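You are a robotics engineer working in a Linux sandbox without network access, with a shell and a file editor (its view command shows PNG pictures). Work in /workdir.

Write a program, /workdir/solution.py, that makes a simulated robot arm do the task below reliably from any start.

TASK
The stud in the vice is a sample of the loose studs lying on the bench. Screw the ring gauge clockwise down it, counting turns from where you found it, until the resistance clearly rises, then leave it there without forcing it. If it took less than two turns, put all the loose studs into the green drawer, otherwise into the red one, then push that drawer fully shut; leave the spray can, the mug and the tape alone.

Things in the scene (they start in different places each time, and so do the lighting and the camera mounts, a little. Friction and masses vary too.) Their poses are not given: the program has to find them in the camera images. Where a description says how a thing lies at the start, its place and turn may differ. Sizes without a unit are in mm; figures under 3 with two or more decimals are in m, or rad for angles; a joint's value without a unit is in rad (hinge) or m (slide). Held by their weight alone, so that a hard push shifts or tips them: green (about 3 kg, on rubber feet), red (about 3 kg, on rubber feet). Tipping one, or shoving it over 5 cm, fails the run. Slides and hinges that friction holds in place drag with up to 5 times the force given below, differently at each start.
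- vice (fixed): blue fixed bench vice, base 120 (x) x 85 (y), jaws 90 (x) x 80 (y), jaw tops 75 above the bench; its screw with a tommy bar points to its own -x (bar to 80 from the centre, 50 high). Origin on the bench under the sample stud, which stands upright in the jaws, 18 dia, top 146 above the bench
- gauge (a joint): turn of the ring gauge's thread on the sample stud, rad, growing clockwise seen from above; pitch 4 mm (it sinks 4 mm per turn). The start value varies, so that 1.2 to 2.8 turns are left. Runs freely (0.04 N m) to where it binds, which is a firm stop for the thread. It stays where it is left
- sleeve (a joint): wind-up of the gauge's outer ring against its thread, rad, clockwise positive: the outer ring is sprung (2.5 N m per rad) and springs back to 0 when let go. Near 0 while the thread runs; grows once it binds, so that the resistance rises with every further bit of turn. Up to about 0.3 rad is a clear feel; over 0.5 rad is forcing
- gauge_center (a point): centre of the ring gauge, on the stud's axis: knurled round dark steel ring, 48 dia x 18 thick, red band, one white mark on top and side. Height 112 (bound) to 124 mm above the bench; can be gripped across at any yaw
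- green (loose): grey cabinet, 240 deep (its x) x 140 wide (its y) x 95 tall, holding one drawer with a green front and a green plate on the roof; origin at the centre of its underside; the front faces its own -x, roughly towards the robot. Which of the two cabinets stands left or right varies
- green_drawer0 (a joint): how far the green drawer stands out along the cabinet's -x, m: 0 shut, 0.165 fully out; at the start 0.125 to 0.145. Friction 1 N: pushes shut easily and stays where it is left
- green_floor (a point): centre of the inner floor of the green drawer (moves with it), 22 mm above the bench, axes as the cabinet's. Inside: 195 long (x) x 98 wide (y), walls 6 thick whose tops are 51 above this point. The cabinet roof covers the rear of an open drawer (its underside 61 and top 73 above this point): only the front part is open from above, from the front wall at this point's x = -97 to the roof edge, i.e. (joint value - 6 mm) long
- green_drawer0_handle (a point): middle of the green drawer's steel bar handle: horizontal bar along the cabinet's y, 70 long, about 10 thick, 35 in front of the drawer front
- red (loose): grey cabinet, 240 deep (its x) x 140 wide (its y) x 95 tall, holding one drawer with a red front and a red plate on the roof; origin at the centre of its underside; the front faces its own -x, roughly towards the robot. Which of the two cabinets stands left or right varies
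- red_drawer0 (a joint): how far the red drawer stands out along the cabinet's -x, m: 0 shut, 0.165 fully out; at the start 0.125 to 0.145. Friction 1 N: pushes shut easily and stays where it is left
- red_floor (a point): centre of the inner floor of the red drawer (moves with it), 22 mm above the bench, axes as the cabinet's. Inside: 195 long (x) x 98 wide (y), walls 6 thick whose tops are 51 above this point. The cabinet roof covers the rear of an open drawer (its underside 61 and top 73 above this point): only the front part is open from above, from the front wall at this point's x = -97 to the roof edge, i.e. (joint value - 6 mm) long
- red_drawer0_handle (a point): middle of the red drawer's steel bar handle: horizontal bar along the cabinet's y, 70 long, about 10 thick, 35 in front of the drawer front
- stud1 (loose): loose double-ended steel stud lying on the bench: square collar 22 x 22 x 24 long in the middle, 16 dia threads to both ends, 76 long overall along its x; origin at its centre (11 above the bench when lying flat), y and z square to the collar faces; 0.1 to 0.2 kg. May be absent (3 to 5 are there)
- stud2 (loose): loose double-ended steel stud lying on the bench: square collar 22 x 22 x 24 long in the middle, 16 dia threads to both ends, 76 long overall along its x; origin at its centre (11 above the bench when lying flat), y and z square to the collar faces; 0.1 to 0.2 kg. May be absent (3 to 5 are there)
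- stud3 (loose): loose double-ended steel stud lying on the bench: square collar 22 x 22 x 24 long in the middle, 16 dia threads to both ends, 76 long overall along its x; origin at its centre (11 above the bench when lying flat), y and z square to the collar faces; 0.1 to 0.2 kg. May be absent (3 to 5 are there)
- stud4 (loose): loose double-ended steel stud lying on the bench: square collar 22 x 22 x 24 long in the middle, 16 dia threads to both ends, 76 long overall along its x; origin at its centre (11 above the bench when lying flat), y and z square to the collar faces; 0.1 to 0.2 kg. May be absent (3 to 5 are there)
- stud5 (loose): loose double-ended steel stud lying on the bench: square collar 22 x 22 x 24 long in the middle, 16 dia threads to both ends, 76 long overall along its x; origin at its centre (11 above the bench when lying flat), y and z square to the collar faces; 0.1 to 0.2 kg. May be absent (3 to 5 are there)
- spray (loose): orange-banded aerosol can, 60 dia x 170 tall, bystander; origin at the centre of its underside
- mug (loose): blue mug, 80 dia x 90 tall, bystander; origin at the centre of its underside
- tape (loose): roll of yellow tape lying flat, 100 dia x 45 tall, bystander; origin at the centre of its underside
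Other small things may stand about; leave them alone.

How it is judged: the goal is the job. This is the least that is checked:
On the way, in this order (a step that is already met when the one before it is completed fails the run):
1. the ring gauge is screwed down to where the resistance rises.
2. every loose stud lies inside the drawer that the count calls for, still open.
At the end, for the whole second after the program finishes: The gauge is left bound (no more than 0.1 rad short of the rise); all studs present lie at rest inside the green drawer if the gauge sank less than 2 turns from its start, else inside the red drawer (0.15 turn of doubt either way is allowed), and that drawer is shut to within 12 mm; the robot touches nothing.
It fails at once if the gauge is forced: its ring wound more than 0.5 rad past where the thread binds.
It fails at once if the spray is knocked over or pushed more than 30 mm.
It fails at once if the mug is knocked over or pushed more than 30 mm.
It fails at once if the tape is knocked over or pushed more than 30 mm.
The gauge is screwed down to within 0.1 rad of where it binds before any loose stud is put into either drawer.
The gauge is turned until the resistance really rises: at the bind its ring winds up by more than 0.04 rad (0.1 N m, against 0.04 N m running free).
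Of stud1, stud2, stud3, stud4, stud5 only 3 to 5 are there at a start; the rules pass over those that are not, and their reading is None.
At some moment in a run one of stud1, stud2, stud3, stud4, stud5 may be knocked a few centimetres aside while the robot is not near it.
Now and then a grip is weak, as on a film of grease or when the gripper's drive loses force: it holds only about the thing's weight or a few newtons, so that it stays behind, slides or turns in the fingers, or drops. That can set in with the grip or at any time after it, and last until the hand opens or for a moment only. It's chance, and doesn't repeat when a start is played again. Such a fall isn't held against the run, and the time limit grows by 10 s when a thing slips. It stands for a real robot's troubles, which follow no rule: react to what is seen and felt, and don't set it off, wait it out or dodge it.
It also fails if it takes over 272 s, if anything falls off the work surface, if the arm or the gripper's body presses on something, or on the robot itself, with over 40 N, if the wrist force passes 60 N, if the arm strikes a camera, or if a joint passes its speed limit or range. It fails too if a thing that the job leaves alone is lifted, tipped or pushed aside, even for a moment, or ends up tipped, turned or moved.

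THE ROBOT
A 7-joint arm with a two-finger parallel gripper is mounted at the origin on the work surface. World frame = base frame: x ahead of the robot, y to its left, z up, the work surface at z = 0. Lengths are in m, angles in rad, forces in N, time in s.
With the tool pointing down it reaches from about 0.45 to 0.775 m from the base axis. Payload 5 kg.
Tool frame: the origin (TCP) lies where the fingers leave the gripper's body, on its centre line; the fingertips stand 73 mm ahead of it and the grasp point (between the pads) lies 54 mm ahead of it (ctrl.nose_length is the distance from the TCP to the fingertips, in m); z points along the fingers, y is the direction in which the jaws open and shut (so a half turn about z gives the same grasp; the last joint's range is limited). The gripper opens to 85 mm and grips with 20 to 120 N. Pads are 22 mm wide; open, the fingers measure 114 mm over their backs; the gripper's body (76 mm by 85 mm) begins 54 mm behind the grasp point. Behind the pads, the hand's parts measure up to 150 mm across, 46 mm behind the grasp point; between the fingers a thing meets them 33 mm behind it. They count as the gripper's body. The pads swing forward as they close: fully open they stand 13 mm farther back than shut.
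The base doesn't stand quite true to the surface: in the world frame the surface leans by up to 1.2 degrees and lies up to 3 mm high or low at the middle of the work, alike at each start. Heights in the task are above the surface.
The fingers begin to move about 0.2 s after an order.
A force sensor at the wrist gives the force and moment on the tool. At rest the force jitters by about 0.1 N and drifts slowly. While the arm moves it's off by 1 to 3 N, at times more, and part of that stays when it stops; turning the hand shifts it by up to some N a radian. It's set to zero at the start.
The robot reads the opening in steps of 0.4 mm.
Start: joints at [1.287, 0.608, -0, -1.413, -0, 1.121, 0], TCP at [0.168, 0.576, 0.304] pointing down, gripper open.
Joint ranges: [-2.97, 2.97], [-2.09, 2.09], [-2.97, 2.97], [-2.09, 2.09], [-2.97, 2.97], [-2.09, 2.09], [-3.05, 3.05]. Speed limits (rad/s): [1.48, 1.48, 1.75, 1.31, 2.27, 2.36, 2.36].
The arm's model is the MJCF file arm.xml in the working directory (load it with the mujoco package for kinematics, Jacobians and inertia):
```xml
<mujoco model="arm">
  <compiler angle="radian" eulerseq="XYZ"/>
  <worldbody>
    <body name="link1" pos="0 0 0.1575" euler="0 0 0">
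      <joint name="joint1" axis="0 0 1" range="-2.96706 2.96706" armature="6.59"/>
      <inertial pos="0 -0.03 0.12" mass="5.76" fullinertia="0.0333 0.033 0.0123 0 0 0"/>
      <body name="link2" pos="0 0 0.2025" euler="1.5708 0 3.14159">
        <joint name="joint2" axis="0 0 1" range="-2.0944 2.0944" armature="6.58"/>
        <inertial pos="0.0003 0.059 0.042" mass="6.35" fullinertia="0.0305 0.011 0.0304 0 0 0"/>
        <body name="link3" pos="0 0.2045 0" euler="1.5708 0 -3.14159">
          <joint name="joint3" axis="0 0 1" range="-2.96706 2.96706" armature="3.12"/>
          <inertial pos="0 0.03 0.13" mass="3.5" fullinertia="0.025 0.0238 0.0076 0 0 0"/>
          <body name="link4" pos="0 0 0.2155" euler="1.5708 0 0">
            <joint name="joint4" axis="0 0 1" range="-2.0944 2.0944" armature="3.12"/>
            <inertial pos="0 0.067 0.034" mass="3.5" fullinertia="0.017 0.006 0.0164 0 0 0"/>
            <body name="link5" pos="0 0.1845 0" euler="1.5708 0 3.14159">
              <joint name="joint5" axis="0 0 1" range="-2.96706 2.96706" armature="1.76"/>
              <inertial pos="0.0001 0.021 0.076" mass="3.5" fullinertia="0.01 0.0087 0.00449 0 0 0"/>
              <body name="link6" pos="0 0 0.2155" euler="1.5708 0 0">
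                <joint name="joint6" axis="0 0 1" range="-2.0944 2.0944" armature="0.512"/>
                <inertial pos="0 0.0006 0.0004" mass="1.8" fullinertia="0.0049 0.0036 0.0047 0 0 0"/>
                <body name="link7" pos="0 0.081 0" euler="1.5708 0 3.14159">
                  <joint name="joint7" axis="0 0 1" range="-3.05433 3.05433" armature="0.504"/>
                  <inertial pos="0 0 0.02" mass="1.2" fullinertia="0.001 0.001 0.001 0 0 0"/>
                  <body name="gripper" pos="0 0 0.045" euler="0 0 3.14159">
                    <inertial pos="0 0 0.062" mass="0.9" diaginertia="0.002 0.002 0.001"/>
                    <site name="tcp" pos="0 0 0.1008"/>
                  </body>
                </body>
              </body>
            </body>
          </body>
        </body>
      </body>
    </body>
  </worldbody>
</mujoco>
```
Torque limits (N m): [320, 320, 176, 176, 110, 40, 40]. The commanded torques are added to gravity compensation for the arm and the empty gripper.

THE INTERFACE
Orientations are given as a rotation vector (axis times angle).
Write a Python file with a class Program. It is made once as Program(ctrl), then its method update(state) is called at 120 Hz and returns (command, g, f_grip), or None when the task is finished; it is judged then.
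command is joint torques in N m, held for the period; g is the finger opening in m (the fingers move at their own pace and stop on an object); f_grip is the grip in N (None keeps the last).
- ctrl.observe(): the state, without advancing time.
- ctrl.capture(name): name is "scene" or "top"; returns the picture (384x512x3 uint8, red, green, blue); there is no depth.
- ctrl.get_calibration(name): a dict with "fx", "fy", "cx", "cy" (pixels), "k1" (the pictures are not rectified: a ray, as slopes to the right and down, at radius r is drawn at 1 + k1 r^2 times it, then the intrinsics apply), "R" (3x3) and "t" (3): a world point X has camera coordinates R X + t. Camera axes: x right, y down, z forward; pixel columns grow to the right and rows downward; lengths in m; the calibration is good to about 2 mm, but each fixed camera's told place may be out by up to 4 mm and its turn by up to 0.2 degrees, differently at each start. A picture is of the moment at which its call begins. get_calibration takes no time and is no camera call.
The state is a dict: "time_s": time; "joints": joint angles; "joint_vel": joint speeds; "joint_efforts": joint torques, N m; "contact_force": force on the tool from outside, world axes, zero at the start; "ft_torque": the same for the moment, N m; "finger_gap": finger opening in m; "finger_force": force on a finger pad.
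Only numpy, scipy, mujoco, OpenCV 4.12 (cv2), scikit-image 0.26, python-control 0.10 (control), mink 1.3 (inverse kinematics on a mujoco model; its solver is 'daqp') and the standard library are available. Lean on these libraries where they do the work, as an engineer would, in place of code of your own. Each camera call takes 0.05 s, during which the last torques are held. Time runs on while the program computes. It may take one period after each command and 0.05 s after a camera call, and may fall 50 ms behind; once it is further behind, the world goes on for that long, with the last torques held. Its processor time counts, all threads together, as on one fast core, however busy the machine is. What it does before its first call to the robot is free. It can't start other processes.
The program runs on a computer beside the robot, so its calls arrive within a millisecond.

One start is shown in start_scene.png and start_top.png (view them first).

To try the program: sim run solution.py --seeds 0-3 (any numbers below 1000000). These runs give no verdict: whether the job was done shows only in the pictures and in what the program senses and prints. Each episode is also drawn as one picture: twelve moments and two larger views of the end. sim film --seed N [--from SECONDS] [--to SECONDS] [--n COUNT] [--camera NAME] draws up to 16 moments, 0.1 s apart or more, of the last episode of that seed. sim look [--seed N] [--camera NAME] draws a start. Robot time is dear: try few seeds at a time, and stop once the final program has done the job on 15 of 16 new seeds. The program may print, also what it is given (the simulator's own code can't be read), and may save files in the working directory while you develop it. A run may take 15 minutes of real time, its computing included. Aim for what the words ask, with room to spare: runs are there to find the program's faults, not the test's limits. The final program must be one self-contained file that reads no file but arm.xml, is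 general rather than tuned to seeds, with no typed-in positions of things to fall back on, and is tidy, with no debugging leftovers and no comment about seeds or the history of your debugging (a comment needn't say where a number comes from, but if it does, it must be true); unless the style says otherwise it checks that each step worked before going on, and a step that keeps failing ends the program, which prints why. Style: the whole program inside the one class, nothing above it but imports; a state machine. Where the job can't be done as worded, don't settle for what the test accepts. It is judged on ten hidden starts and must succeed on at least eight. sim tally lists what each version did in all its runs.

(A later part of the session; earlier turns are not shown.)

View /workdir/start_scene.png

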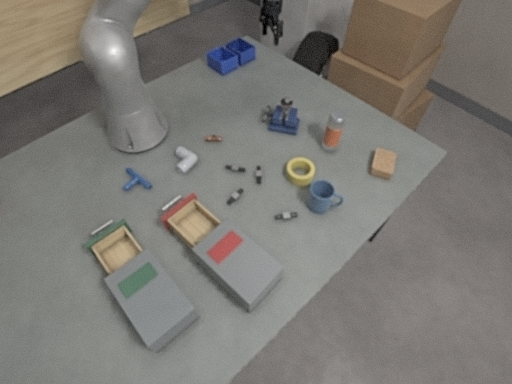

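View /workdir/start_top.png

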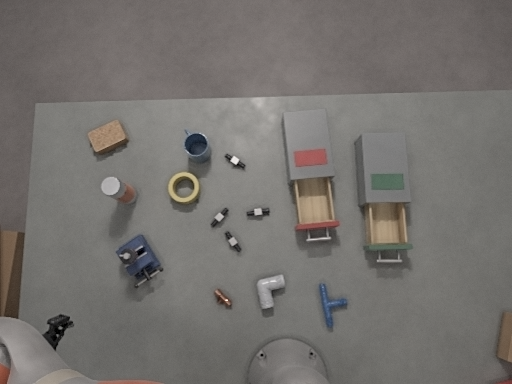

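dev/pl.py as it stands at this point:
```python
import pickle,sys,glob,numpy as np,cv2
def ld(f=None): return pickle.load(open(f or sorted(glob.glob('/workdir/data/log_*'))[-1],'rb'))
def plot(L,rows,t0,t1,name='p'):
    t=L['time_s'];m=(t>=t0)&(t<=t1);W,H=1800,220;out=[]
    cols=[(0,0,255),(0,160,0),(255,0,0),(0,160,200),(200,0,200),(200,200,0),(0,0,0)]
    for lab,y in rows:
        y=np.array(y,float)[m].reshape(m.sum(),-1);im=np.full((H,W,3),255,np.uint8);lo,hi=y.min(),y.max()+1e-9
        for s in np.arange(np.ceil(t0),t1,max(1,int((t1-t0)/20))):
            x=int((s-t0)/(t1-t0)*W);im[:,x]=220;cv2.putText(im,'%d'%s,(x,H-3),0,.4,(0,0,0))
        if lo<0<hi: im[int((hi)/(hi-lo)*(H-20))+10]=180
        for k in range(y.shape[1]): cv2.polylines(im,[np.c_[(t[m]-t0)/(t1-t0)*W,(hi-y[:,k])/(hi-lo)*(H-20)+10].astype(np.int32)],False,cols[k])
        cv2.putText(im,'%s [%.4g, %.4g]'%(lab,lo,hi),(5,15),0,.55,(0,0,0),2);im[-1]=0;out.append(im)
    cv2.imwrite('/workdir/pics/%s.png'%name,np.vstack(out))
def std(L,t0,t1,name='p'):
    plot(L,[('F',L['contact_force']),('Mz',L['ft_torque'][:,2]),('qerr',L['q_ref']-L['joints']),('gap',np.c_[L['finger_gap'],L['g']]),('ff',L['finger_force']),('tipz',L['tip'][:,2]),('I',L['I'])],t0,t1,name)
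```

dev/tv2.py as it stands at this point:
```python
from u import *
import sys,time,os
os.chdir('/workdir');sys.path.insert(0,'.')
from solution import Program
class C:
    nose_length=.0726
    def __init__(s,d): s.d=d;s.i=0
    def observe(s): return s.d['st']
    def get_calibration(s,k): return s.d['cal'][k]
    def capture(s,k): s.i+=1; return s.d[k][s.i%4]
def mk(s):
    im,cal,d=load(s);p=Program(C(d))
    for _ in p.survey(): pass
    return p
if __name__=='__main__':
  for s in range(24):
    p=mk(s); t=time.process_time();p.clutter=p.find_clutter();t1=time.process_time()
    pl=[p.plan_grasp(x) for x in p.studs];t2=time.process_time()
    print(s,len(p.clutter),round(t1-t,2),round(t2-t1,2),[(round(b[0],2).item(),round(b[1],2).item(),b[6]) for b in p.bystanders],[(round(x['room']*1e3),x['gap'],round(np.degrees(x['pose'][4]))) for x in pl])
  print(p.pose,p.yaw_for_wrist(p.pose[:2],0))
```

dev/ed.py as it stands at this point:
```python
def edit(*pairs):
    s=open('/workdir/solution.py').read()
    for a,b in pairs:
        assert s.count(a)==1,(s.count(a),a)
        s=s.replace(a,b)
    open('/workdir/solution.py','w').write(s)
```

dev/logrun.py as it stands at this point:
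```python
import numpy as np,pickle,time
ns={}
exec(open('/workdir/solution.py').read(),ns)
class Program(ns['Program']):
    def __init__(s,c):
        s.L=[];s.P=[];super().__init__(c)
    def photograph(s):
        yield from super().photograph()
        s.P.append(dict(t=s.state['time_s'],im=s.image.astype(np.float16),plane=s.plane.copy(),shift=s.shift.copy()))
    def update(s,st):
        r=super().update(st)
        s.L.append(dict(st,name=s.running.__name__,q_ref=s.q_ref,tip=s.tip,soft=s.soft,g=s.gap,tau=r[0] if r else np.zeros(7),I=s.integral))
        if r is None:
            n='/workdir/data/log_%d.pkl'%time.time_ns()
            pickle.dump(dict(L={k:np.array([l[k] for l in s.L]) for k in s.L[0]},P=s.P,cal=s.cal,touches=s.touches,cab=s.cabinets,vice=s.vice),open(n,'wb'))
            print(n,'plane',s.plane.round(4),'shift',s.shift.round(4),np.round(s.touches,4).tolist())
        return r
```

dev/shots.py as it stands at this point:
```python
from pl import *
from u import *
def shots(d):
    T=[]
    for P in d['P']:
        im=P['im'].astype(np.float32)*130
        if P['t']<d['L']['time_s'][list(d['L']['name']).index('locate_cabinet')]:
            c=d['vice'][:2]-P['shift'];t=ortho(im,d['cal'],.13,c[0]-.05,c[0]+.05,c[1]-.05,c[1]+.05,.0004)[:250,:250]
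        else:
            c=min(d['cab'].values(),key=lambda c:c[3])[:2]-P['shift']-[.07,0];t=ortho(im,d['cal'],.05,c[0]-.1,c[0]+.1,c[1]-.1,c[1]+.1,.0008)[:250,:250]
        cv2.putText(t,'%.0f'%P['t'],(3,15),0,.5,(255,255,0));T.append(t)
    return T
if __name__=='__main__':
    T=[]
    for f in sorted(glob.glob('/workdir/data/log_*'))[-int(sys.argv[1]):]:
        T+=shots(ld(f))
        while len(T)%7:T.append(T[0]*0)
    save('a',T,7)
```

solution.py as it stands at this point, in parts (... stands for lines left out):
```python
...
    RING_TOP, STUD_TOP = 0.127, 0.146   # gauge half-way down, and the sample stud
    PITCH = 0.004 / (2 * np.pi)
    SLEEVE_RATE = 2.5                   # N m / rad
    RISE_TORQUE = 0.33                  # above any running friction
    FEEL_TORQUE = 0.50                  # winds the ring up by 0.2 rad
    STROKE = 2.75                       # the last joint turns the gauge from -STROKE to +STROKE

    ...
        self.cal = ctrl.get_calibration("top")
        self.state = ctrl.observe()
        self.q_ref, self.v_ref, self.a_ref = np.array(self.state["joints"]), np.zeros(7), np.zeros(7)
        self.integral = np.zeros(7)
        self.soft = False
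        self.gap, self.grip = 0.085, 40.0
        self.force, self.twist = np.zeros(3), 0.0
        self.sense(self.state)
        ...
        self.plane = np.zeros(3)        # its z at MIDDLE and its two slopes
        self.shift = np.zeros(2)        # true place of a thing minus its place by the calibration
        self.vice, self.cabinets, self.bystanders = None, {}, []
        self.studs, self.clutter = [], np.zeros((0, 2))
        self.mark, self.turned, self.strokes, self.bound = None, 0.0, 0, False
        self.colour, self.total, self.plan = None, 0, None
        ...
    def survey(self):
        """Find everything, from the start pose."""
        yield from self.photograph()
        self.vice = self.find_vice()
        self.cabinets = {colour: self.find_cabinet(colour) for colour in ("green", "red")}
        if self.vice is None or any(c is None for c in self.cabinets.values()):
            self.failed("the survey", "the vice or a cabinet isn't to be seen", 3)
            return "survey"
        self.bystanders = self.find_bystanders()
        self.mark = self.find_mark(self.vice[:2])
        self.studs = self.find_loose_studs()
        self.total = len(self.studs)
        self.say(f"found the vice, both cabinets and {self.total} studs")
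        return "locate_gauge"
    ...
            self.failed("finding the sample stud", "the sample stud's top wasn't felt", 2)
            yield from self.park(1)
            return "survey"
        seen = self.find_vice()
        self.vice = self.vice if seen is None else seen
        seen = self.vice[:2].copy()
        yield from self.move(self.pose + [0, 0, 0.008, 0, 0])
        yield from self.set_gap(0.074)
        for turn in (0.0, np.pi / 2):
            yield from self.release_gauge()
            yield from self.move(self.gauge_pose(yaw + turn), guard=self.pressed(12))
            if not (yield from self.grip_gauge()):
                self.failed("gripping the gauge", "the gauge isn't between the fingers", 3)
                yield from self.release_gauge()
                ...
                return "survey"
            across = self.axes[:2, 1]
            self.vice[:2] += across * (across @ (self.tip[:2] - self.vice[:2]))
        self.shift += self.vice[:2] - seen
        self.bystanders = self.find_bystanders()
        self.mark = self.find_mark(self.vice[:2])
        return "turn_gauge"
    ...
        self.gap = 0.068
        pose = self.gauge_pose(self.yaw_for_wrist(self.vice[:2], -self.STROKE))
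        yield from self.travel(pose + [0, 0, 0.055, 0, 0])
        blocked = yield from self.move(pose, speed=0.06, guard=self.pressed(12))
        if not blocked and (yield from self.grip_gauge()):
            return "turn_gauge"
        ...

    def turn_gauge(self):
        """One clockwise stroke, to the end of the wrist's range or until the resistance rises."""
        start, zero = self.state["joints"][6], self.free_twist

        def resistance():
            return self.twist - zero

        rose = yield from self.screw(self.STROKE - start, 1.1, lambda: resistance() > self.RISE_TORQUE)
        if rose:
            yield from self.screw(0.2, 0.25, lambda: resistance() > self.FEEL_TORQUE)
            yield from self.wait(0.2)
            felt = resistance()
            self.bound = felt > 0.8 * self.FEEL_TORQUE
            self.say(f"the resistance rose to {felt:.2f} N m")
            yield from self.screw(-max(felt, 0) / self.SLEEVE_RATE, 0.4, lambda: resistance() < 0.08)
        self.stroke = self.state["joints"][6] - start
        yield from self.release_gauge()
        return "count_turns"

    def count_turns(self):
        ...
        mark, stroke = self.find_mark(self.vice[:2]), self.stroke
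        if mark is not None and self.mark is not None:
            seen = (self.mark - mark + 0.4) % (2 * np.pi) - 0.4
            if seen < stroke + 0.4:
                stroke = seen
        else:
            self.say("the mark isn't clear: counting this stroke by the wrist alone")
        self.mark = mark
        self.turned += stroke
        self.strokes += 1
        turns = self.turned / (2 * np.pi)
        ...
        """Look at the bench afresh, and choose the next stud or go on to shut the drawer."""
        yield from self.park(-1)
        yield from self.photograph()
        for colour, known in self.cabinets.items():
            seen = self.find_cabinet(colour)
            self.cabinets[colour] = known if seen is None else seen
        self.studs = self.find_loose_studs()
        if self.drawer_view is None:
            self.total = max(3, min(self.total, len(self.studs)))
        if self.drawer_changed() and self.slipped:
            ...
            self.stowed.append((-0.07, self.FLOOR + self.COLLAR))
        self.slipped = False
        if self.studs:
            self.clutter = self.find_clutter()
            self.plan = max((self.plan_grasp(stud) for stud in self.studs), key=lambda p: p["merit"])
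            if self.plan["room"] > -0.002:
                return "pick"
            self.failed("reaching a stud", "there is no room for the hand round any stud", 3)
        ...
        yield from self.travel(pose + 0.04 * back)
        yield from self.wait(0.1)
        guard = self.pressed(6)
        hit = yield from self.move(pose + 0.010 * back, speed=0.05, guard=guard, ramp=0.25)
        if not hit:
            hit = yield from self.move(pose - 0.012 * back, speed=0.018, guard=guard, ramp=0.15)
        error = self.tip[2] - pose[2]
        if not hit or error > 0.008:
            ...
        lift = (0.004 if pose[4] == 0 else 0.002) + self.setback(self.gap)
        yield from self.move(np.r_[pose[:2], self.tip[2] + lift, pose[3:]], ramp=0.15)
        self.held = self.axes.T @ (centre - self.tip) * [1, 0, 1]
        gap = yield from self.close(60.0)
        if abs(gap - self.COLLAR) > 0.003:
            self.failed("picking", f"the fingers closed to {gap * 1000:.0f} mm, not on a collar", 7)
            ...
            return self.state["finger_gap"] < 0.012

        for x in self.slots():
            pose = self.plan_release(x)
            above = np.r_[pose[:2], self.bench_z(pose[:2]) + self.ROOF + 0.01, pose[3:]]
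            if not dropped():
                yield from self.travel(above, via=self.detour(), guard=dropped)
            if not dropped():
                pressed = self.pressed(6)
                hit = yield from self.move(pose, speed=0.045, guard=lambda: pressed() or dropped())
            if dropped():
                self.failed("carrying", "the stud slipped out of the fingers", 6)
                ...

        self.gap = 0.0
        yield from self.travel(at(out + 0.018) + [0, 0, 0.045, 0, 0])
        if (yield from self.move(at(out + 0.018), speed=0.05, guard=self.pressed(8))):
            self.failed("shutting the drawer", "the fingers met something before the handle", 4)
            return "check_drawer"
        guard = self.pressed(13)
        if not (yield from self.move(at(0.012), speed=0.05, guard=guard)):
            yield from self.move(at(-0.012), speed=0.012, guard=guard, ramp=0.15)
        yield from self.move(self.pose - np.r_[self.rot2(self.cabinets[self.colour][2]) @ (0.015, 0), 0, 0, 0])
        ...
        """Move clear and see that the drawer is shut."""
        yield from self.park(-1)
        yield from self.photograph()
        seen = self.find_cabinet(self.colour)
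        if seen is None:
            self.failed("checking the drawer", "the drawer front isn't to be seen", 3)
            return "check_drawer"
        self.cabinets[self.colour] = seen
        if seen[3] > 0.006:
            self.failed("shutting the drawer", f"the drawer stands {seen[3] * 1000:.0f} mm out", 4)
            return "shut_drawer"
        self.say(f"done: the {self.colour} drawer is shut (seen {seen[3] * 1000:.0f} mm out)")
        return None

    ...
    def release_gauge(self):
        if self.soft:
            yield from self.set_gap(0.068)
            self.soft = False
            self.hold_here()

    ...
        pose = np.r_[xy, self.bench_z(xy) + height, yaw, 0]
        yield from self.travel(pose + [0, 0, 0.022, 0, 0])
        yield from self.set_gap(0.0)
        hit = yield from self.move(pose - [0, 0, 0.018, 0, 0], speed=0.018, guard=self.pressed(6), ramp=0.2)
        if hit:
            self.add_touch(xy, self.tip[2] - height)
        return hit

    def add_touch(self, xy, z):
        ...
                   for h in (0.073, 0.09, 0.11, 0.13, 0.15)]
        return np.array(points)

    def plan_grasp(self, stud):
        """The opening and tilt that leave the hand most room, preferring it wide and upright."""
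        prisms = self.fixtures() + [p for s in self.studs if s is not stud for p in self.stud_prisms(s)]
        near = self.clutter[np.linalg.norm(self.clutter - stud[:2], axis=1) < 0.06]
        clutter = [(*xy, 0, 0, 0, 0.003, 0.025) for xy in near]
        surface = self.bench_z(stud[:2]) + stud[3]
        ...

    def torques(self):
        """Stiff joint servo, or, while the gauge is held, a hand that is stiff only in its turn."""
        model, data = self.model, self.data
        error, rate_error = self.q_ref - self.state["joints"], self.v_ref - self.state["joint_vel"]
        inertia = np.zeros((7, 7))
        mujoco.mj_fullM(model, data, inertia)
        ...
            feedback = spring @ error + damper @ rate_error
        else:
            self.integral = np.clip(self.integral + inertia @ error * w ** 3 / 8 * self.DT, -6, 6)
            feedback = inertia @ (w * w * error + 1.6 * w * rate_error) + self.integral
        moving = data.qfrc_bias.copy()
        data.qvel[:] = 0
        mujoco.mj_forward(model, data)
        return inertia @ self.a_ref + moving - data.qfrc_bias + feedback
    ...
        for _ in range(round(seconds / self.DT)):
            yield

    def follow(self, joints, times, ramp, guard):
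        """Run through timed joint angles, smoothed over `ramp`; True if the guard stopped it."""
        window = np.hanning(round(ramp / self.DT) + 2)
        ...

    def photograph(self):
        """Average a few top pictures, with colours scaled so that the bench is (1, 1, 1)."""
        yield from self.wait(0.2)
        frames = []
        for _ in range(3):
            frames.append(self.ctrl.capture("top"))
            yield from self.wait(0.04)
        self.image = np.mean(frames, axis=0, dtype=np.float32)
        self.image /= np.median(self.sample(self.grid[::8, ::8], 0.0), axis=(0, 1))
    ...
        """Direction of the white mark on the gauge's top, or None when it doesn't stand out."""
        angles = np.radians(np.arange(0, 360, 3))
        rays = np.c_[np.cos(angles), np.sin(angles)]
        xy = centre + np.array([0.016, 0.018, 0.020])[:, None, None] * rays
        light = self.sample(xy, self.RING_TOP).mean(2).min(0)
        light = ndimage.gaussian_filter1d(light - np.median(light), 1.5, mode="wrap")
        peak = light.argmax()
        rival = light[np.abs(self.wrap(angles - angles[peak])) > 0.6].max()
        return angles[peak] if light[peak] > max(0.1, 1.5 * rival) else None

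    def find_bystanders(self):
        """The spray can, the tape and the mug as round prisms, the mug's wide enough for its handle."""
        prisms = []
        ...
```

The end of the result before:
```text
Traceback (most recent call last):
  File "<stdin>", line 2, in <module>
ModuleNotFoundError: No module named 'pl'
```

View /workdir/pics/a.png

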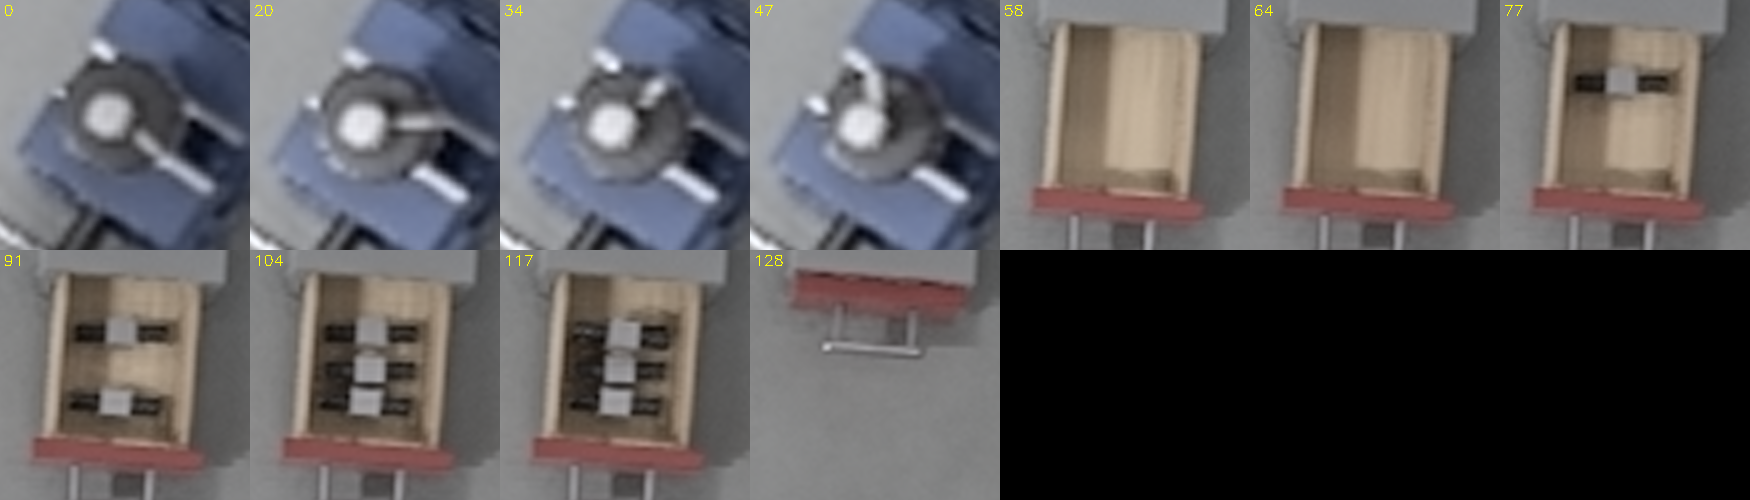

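```bash
cd /workdir/dev; python - <<'E'
from pl import ld
from tv2 import *
from scipy import ndimage
p=mk(0);d=ld();p.cal=d['cal'];T=[]
for P in d['P'][1:7]:
    p.image=P['im'].astype(np.float32);p.plane=P['plane'];p.shift=P['shift']
    a=np.radians(np.arange(0,360,1));rays=np.c_[np.cos(a),np.sin(a)]
    xy=d['vice'][:2]+np.arange(.005,.03,.00025)[:,None,None]*rays
    t=p.sample(xy,.127)*140;t[[44,60],::4]=[255,0,0];T.append(cv2.resize(t,None,fx=2,fy=2));print(p.find_mark(d['vice'][:2]))
save('a',T,2)
E
```

View /workdir/pics/a.png

```text
[  0.5 s] found the vice, both cabinets and 4 studs
4.76474885794452
5.602506898901797
0.05235987755982989
None
None
None
```

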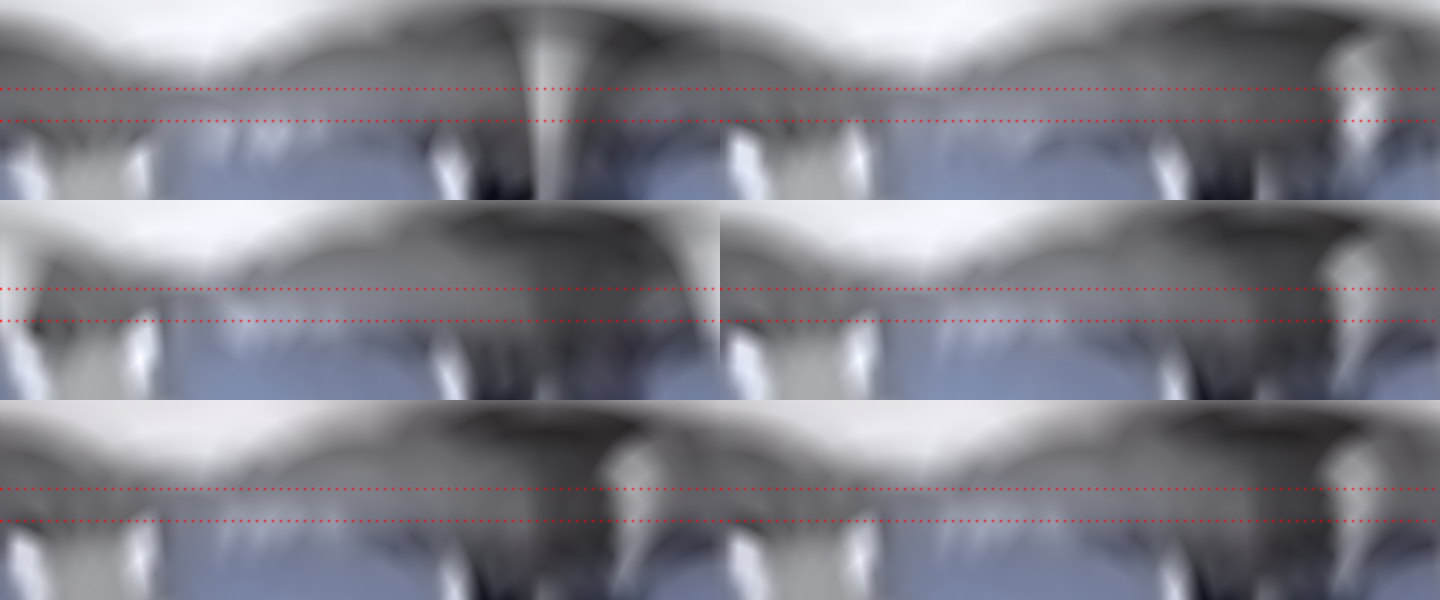

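```bash
cd /workdir/dev; python - <<'E'
from ed import edit
edit(('''np.array([0.016, 0.018, 0.020])[:, None, None] * rays
        light = self.sample(xy, self.RING_TOP).mean(2).min(0)
        light = ndimage.gaussian_filter1d(light - np.median(light), 1.5, mode="wrap")
        peak = light.argmax()
        rival = light[np.abs(self.wrap(angles - angles[peak])) > 0.6].max()
        return angles[peak] if light[peak] > max(0.1, 1.5 * rival) else None''',
'''np.linspace(0.014, 0.020, 5)[:, None, None] * rays
        light = np.log(self.sample(xy, self.RING_TOP).mean(2) + 0.05)
        light = ndimage.gaussian_filter1d(light, 1.0, mode="wrap")
        ridge = np.median(light - (np.roll(light, 8, 1) + np.roll(light, -8, 1)) / 2, axis=0)
        peak = ridge.argmax()
        rival = ridge[np.abs(self.wrap(angles - angles[peak])) > 0.6].max()
        self.dbg = ridge[peak], rival
        return angles[peak] if ridge[peak] > max(0.12, 1.5 * rival) else None'''),
# coasting
('self.soft = False\n        self.gap, self.grip','self.soft, self.coasting = False, False\n        self.gap, self.grip'),
('''        model, data = self.model, self.data
''','''        if self.coasting:
            return self.steady
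        model, data = self.model, self.data
'''),
('''            feedback = inertia @ (w * w * error + 1.6 * w * rate_error) + self.integral
''','''            feedback = inertia @ (w * w * error + 1.6 * w * rate_error) + self.integral
            self.steady += 0.05 * (self.integral - self.steady)
'''),
('self.integral = np.zeros(7)','self.integral, self.steady = np.zeros(7), np.zeros(7)'),
('''    def follow(self''','''    def think(self, work, *args):
        """Do slow work. The last torques are held meanwhile, so they must be the steady ones."""
        self.coasting = True
        yield
        result = work(*args)
        yield
        self.coasting = False
        self.q_ref = np.array(self.state["joints"])
        return result

    def follow(self'''),
('''        yield from self.wait(0.2)
        frames = []
        for _ in range(3):
            frames.append(self.ctrl.capture("top"))
            yield from self.wait(0.04)
''','''        yield from self.wait(0.5)
        frames = yield from self.think(lambda: [self.ctrl.capture("top") for _ in range(3)])
        yield from self.wait(0.2)
'''),
('''        self.vice = self.find_vice()
        self.cabinets = {colour: self.find_cabinet(colour) for colour in ("green", "red")}
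        if self.vice is None or any(c is None for c in self.cabinets.values()):
            self.failed("the survey", "the vice or a cabinet isn't to be seen", 3)
            return "survey"
        self.bystanders = self.find_bystanders()
        self.mark = self.find_mark(self.vice[:2])
        self.studs = self.find_loose_studs()
''','''        if not (yield from self.think(self.find_fixtures)):
            self.failed("the survey", "the vice or a cabinet isn't to be seen", 3)
            return "survey"
        self.studs = yield from self.think(self.find_loose_studs)
'''),
('''    def find_bystanders(self):''','''    def find_fixtures(self):
        """Find all but the studs; False if the vice or a cabinet is not seen."""
        self.vice = self.find_vice()
        self.cabinets = {colour: self.find_cabinet(colour) for colour in ("green", "red")}
        if self.vice is None or any(c is None for c in self.cabinets.values()):
            return False
        self.bystanders = self.find_bystanders()
        self.mark = self.find_mark(self.vice[:2])
        return True

    def update_cabinets(self):
        """Measure both cabinets again; False if the chosen one is not seen."""
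        seen = {colour: self.find_cabinet(colour) for colour in self.cabinets}
        self.cabinets.update({colour: c for colour, c in seen.items() if c is not None})
        return seen[self.colour] is not None

    def find_bystanders(self):'''),
('''        seen = self.find_vice()
        self.vice = self.vice if seen is None else seen
        seen = self.vice[:2].copy()
        yield from self.move(self.pose + [0, 0, 0.008, 0, 0])
        yield from self.set_gap(0.074)
''','''        yield from self.set_gap(0.074)
        seen = yield from self.think(self.find_vice)
        self.vice = self.vice if seen is None else seen
        seen = self.vice[:2].copy()
'''),
('''self.move(self.gauge_pose(yaw + turn), guard=self.pressed(12))
            if not (yield from self.grip_gauge()):''','''self.move(self.gauge_pose(yaw + turn), speed=0.04, guard=self.pressed(15))
            if blocked or not (yield from self.grip_gauge()):'''),
('''            yield from self.move(self.gauge_pose(yaw + turn)''','''            blocked = yield from self.move(self.gauge_pose(yaw + turn)'''),
('''        self.shift += self.vice[:2] - seen
        self.bystanders = self.find_bystanders()
''','''        self.shift += self.vice[:2] - seen
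'''),
('speed=0.06, guard=self.pressed(12))','speed=0.04, guard=self.pressed(12))'),
('''        start, zero = self.state["joints"][6], self.free_twist

        def resistance():
            return self.twist - zero

        rose = yield from self.screw(self.STROKE - start, 1.1, lambda: resistance() > self.RISE_TORQUE)
        if rose:
''','''        start, zero, history = self.pose[3], self.free_twist, [0.0] * 30

        def resistance():
            return self.twist - zero

        def risen():
            history.append(resistance())
            return history[-1] > self.RISE_TORQUE

        if (yield from self.screw(self.STROKE - self.q_ref[6], 1.1, risen)):
'''),
('''            yield from self.screw(-max(felt, 0) / self.SLEEVE_RATE, 0.4, lambda: resistance() < 0.08)
        self.stroke = self.state["joints"][6] - start
        yield from self.release_gauge()
''','''            # Ease the ring back to its running torque, so that it doesn't snap back when let go.
            running = max(history[-30], 0.0) + 0.03
            yield from self.screw(-max(felt, 0) / self.SLEEVE_RATE, 0.3, lambda: resistance() < running)
        yield from self.release_gauge()
        self.stroke = start - self.pose[3]
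'''),
('''            if seen < stroke + 0.4:
                stroke = seen
''','''            if seen < stroke + 0.4:
                stroke = seen
            if stroke < self.stroke - 0.35:
                self.say("the fingers slid on the ring")
                self.bound = False
'''),
('RISE_TORQUE = 0.33 ','RISE_TORQUE = 0.36 '),
('FEEL_TORQUE = 0.50                  # winds the ring up by 0.2 rad','FEEL_TORQUE = 0.53                  # winds the ring up by about 0.2 rad'),
('felt > 0.8 * self.FEEL','felt > 0.85 * self.FEEL'),
('''        for colour, known in self.cabinets.items():
            seen = self.find_cabinet(colour)
            self.cabinets[colour] = known if seen is None else seen
        self.studs = self.find_loose_studs()
''','''        yield from self.think(self.update_cabinets)
        self.studs = yield from self.think(self.find_loose_studs)
'''),
('''            self.clutter = self.find_clutter()
            self.plan = max((self.plan_grasp(stud) for stud in self.studs), key=lambda p: p["merit"])
''','''            self.plan = yield from self.think(self.choose_grasp)
'''),
('''    def plan_grasp(self, stud):''','''    def choose_grasp(self):
        """The best grasp on any stud, so that hemmed-in studs wait until their neighbours are gone."""
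        clutter = self.find_clutter()
        return max((self.plan_grasp(stud, clutter) for stud in self.studs), key=lambda p: p["merit"])

    def plan_grasp(self, stud, clutter):'''),
('self.clutter[np.linalg.norm(self.clutter -','clutter[np.linalg.norm(clutter -'),
('self.studs, self.clutter = [], np.zeros((0, 2))','self.studs = []'),
('''        hit = yield from self.move(pose + 0.010 * back, speed=0.05, guard=guard, ramp=0.25)
        if not hit:
            hit = yield from self.move(pose - 0.012 * back, speed=0.018, guard=guard, ramp=0.15)''',
'''        hit = yield from self.move(pose + 0.005 * back, speed=0.03, guard=guard, ramp=0.25)
        if not hit:
            hit = yield from self.move(pose - 0.012 * back, speed=0.01, guard=guard, ramp=0.15)'''),
('self.close(60.0)','self.close(45.0)'),
('pose = self.plan_release(x)','pose = yield from self.think(self.plan_release, x)'),
('speed=0.045, guard=lambda','speed=0.03, guard=lambda'),
('self.move(at(out + 0.018), speed=0.05,','self.move(at(out + 0.018), speed=0.03,'),
('at(0.012), speed=0.05,','at(0.012), speed=0.04,'),
('''        seen = self.find_cabinet(self.colour)
        if seen is None:
''','''        if not (yield from self.think(self.update_cabinets)):
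'''),
('''        self.cabinets[self.colour] = seen
        if seen[3] > 0.006:
            self.failed("shutting the drawer", f"the drawer stands {seen[3] * 1000:.0f} mm out", 4)''','''        out = self.cabinets[self.colour][3]
        if out > 0.006:
            self.failed("shutting the drawer", f"the drawer stands {out * 1000:.0f} mm out", 4)'''),
('{seen[3] * 1000:.0f} mm out)','{out * 1000:.0f} mm out)'),
('''speed=0.018, guard=self.pressed(6), ramp=0.2)
        if hit:
            self.add_touch(xy, self.tip[2] - height)
''','''speed=0.012, guard=self.pressed(6), ramp=0.2)
        if hit:
            self.add_touch(xy, self.tip[2] - height)
        yield from self.move(self.pose + [0, 0, 0.01, 0, 0])
'''),
)
E
python - <<'E' | grep -v found
from pl import ld
from tv2 import *
p=mk(0);d=ld();p.cal=d['cal']
for P in d['P'][1:]:
    p.image=P['im'].astype(np.float32);p.plane=P['plane'];p.shift=P['shift']
    print(p.find_mark(d['vice'][:2]),np.round(p.dbg,2))
print([np.round(mk(s).dbg,2).tolist() for s in range(24)])
E
sed -i '/self.dbg/d' ../solution.py; cd ..; time sim run dev/logrun.py --seeds 3,7,20,14
```

```text
4.76474885794452 [0.62 0.15]
5.602506898901797 [0.71 0.06]
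0.05235987755982989 [0.69 0.12]
5.550147021341968 [0.65 0.12]
5.550147021341968 [0.67 0.18]
5.550147021341968 [0.68 0.16]
5.550147021341968 [0.68 0.18]
5.550147021341968 [0.67 0.18]
5.550147021341968 [0.68 0.16]
5.550147021341968 [0.68 0.16]
[[0.7099999785423279, 0.05999999865889549], [0.5600000023841858, 0.09000000357627869], [1.0399999618530273, 0.07999999821186066], [0.9800000190734863, 0.12999999523162842], [0.9200000166893005, 0.12999999523162842], [0.9599999785423279, 0.17000000178813934], [1.0, 0.09000000357627869], [0.7699999809265137, 0.14000000059604645], [1.0700000524520874, 0.18000000715255737], [0.5299999713897705, 0.12999999523162842], [0.6600000262260437, 0.07999999821186066], [0.8999999761581421, 0.07000000029802322], [0.9300000071525574, 0.14000000059604645], [0.3799999952316284, 0.1599999964237213], [0.8799999952316284, 0.17000000178813934], [0.6899999976158142, 0.07999999821186066], [1.0800000429153442, 0.17000000178813934], [0.41999998688697815, 0.07000000029802322], [0.9900000095367432, 0.18000000715255737], [0.8500000238418579, 0.1599999964237213], [0.7599999904632568, 0.20999999344348907], [0.7599999904632568, 0.12999999523162842], [0.6600000262260437, 0.12999999523162842], [0.7599999904632568, 0.12999999523162842]]
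seed 3: ran (125.07 s, 2.48 s of it while the program computed)
  peaks (forces smoothed over 0.04 s; joint_speed as a share of its limit): {'wrist_N': 9.43, 'joint_speed': 0.72}
  printed:
    [  1.4 s] found the vice, both cabinets and 5 studs
    [ 22.6 s] wrist 5.50 rad, gauge 5.60 rad, 0.89 turns so far
    [ 37.3 s] wrist 5.50 rad, gauge 5.50 rad, 1.77 turns so far
    [ 44.1 s] the resistance rose to 0.52 N m
    [ 48.3 s] wrist 0.77 rad, gauge 0.73 rad, 1.88 turns so far
    [ 48.3 s] bound after 1.88 turns: the studs go into the green drawer
    [ 68.9 s] stud 1 let go 3 mm above its place
    [ 85.2 s] stud 2 let go 4 mm above its place
    [ 99.8 s] stud 3 let go 22 mm above its place
    [114.2 s] stud 4 let go 4 mm above its place
    [123.7 s] stopping: the place [0.399 0.07  0.118] is out of reach
    /workdir/data/log_1799222636196917758.pkl plane [ 0.0021 -0.0098  0.0006] shift [-0.0008  0.0015] [[0.4973, 0.2139, 0.0028], [0.5528, -0.3879, 0.0019], [0.5929, 0.1418, 0.0018], [0.705, -0.026, 0.0004], [0.49, 0.0699, 0.0029], [0.5261, 0.0356, 0.0024]]
seed 7: ran (191.87 s, 4.96 s of it while the program computed)
  peaks (forces smoothed over 0.04 s; joint_speed as a share of its limit): {'wrist_N': 11.55, 'joint_speed': 0.72}
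  printed:
    [  1.4 s] found the vice, both cabinets and 5 studs
    [ 22.2 s] wrist 5.50 rad, gauge 5.60 rad, 0.89 turns so far
    [ 37.0 s] wrist 5.50 rad, gauge 5.50 rad, 1.77 turns so far
    [ 45.1 s] the resistance rose to 0.52 N m
    [ 48.7 s] wrist 2.19 rad, gauge 2.15 rad, 2.11 turns so far
    [ 48.7 s] bound after 2.11 turns: the studs go into the red drawer
    [ 68.2 s] stud 1 let go 3 mm above its place
    [ 76.6 s] the fingers closed to 0 mm, not on a collar
    [ 92.7 s] stud 2 let go 3 mm above its place
    [101.2 s] the fingers closed to 0 mm, not on a collar
    [110.2 s] the fingers closed to 0 mm, not on a collar
    [125.7 s] stud 3 let go 22 mm above its place
    [134.1 s] the fingers closed to 0 mm, not on a collar
    [149.6 s] stud 4 let go 4 mm above its place
    [158.0 s] the fingers closed to 0 mm, not on a collar
    [167.0 s] the fingers closed to 0 mm, not on a collar
    [182.2 s] stud 5 let go 0 mm above its place
    [190.5 s] the fingers closed to 0 mm, not on a collar
    [190.5 s] stopping: picking failed 7 times (the fingers closed to 0 mm, not on a collar)
    /workdir/data/log_1799222711086108213.pkl plane [ 0.0021 -0.0109  0.0006] shift [0.0022 0.0031] [[0.457, 0.3225, 0.0033], [0.6174, -0.1797, 0.0013], [0.6565, 0.0004, 0.0008], [0.2417, -0.5653, 0.0052], [0.6444, 0.0713, 0.0011], [0.2416, -0.5645, 0.0052], [0.2364, -0.5719, 0.0051], [0.2415, -0.5646, 0.0051], [0.4586, 0.0835, 0.0033], [0.2418, -0.564, 0.0052], [0.2364, -0.5715, 0.0051], [0.4935, 0.1596, 0.0029], [0.2433, -0.5716, 0.0051]]
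seed 20: ran (162.99 s, 4.25 s of it while the program computed)
  peaks (forces smoothed over 0.04 s; joint_speed as a share of its limit): {'wrist_N': 7.52, 'joint_speed': 0.72}
  printed:
    [  1.4 s] found the vice, both cabinets and 4 studs
    [ 22.5 s] wrist 5.50 rad, gauge 5.34 rad, 0.85 turns so far
    [ 37.5 s] wrist 5.50 rad, gauge 5.50 rad, 1.73 turns so far
    [ 52.4 s] wrist 5.50 rad, gauge 5.60 rad, 2.62 turns so far
    [ 59.1 s] the resistance rose to 0.52 N m
    [ 63.7 s] wrist 0.46 rad, gauge 0.37 rad, 2.67 turns so far
    [ 63.7 s] bound after 2.67 turns: the studs go into the red drawer
    [ 83.8 s] stud 1 let go 2 mm above its place
    [ 91.8 s] the fingers closed to 0 mm, not on a collar
    [108.0 s] stud 2 let go 3 mm above its place
    [116.2 s] the fingers closed to 0 mm, not on a collar
    [125.3 s] the fingers closed to 0 mm, not on a collar
    [134.3 s] the fingers closed to 0 mm, not on a collar
    [143.4 s] the fingers closed to 0 mm, not on a collar
    [152.5 s] the fingers closed to 0 mm, not on a collar
    [161.6 s] the fingers closed to 0 mm, not on a collar
    [161.6 s] stopping: picking failed 7 times (the fingers closed to 0 mm, not on a collar)
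    /workdir/data/log_1799222665148113006.pkl plane [ 0.0021 -0.0106  0.0005] shift [0.0019 0.0054] [[0.5109, 0.433, 0.0028], [0.5859, -0.3713, 0.0016], [0.5032, 0.0634, 0.0027], [0.2351, -0.5673, 0.0052], [0.5469, -0.002, 0.002], [0.2359, -0.5664, 0.0052], [0.2296, -0.5765, 0.0052], [0.2293, -0.5767, 0.0052], [0.2286, -0.5772, 0.0052], [0.2295, -0.5765, 0.0052], [0.2296, -0.5765, 0.0052]]
seed 14: ran (134.35 s, 2.81 s of it while the program computed)
  peaks (forces smoothed over 0.04 s; joint_speed as a share of its limit): {'wrist_N': 11.75, 'joint_speed': 0.72}
  printed:
    [  1.4 s] found the vice, both cabinets and 5 studs
    [ 22.2 s] wrist 5.50 rad, gauge 5.50 rad, 0.88 turns so far
    [ 32.7 s] the resistance rose to 0.53 N m
    [ 37.0 s] wrist 4.76 rad, gauge 4.76 rad, 1.63 turns so far
    [ 37.0 s] bound after 1.63 turns: the studs go into the green drawer
    [ 56.6 s] stud 1 let go 12 mm above its place
    [ 72.2 s] stud 2 let go 6 mm above its place
    [ 87.3 s] stud 3 let go 22 mm above its place
    [102.0 s] stud 4 let go 6 mm above its place
    [116.8 s] stud 5 let go 1 mm above its place
    [120.7 s] 5 studs are in the drawer and none is left outside
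    [132.9 s] done: the green drawer is shut (seen -3 mm out)
    /workdir/data/log_1799222641598373941.pkl plane [ 0.0021 -0.0102  0.001 ] shift [ 0.0029 -0.0023] [[0.4989, 0.4042, 0.0029], [0.6596, -0.0475, 0.001], [0.4384, 0.2212, 0.0036], [0.5274, 0.2546, 0.0025], [0.4704, 0.1349, 0.0031], [0.6192, 0.1335, 0.0013], [0.5361, 0.0726, 0.0023]]
seed 3 drawn, picture: /workdir/pics/film_29_3.png
seed 7 drawn, picture: /workdir/pics/film_29_7.png
seed 14 drawn, picture: /workdir/pics/film_29_14.png
seed 20 drawn, picture: /workdir/pics/film_29_20.png
4 run

real	3m49.780s
user	0m0.029s
sys	0m0.000s
```

View /workdir/pics/film_29_7.png

```bash
cd /workdir/dev; python - <<'E'
from shots import *
T=[]
for f in sorted(glob.glob('/workdir/data/log_*'))[-4:]:
    d=ld(f);col='red' if f[-10:-4] in('108213','113006') else 'green'
    d['cab']={col:d['cab'][col]};t=shots(d);T+=t[-7:]
save('a',T,7)
E
```

View /workdir/pics/a.png

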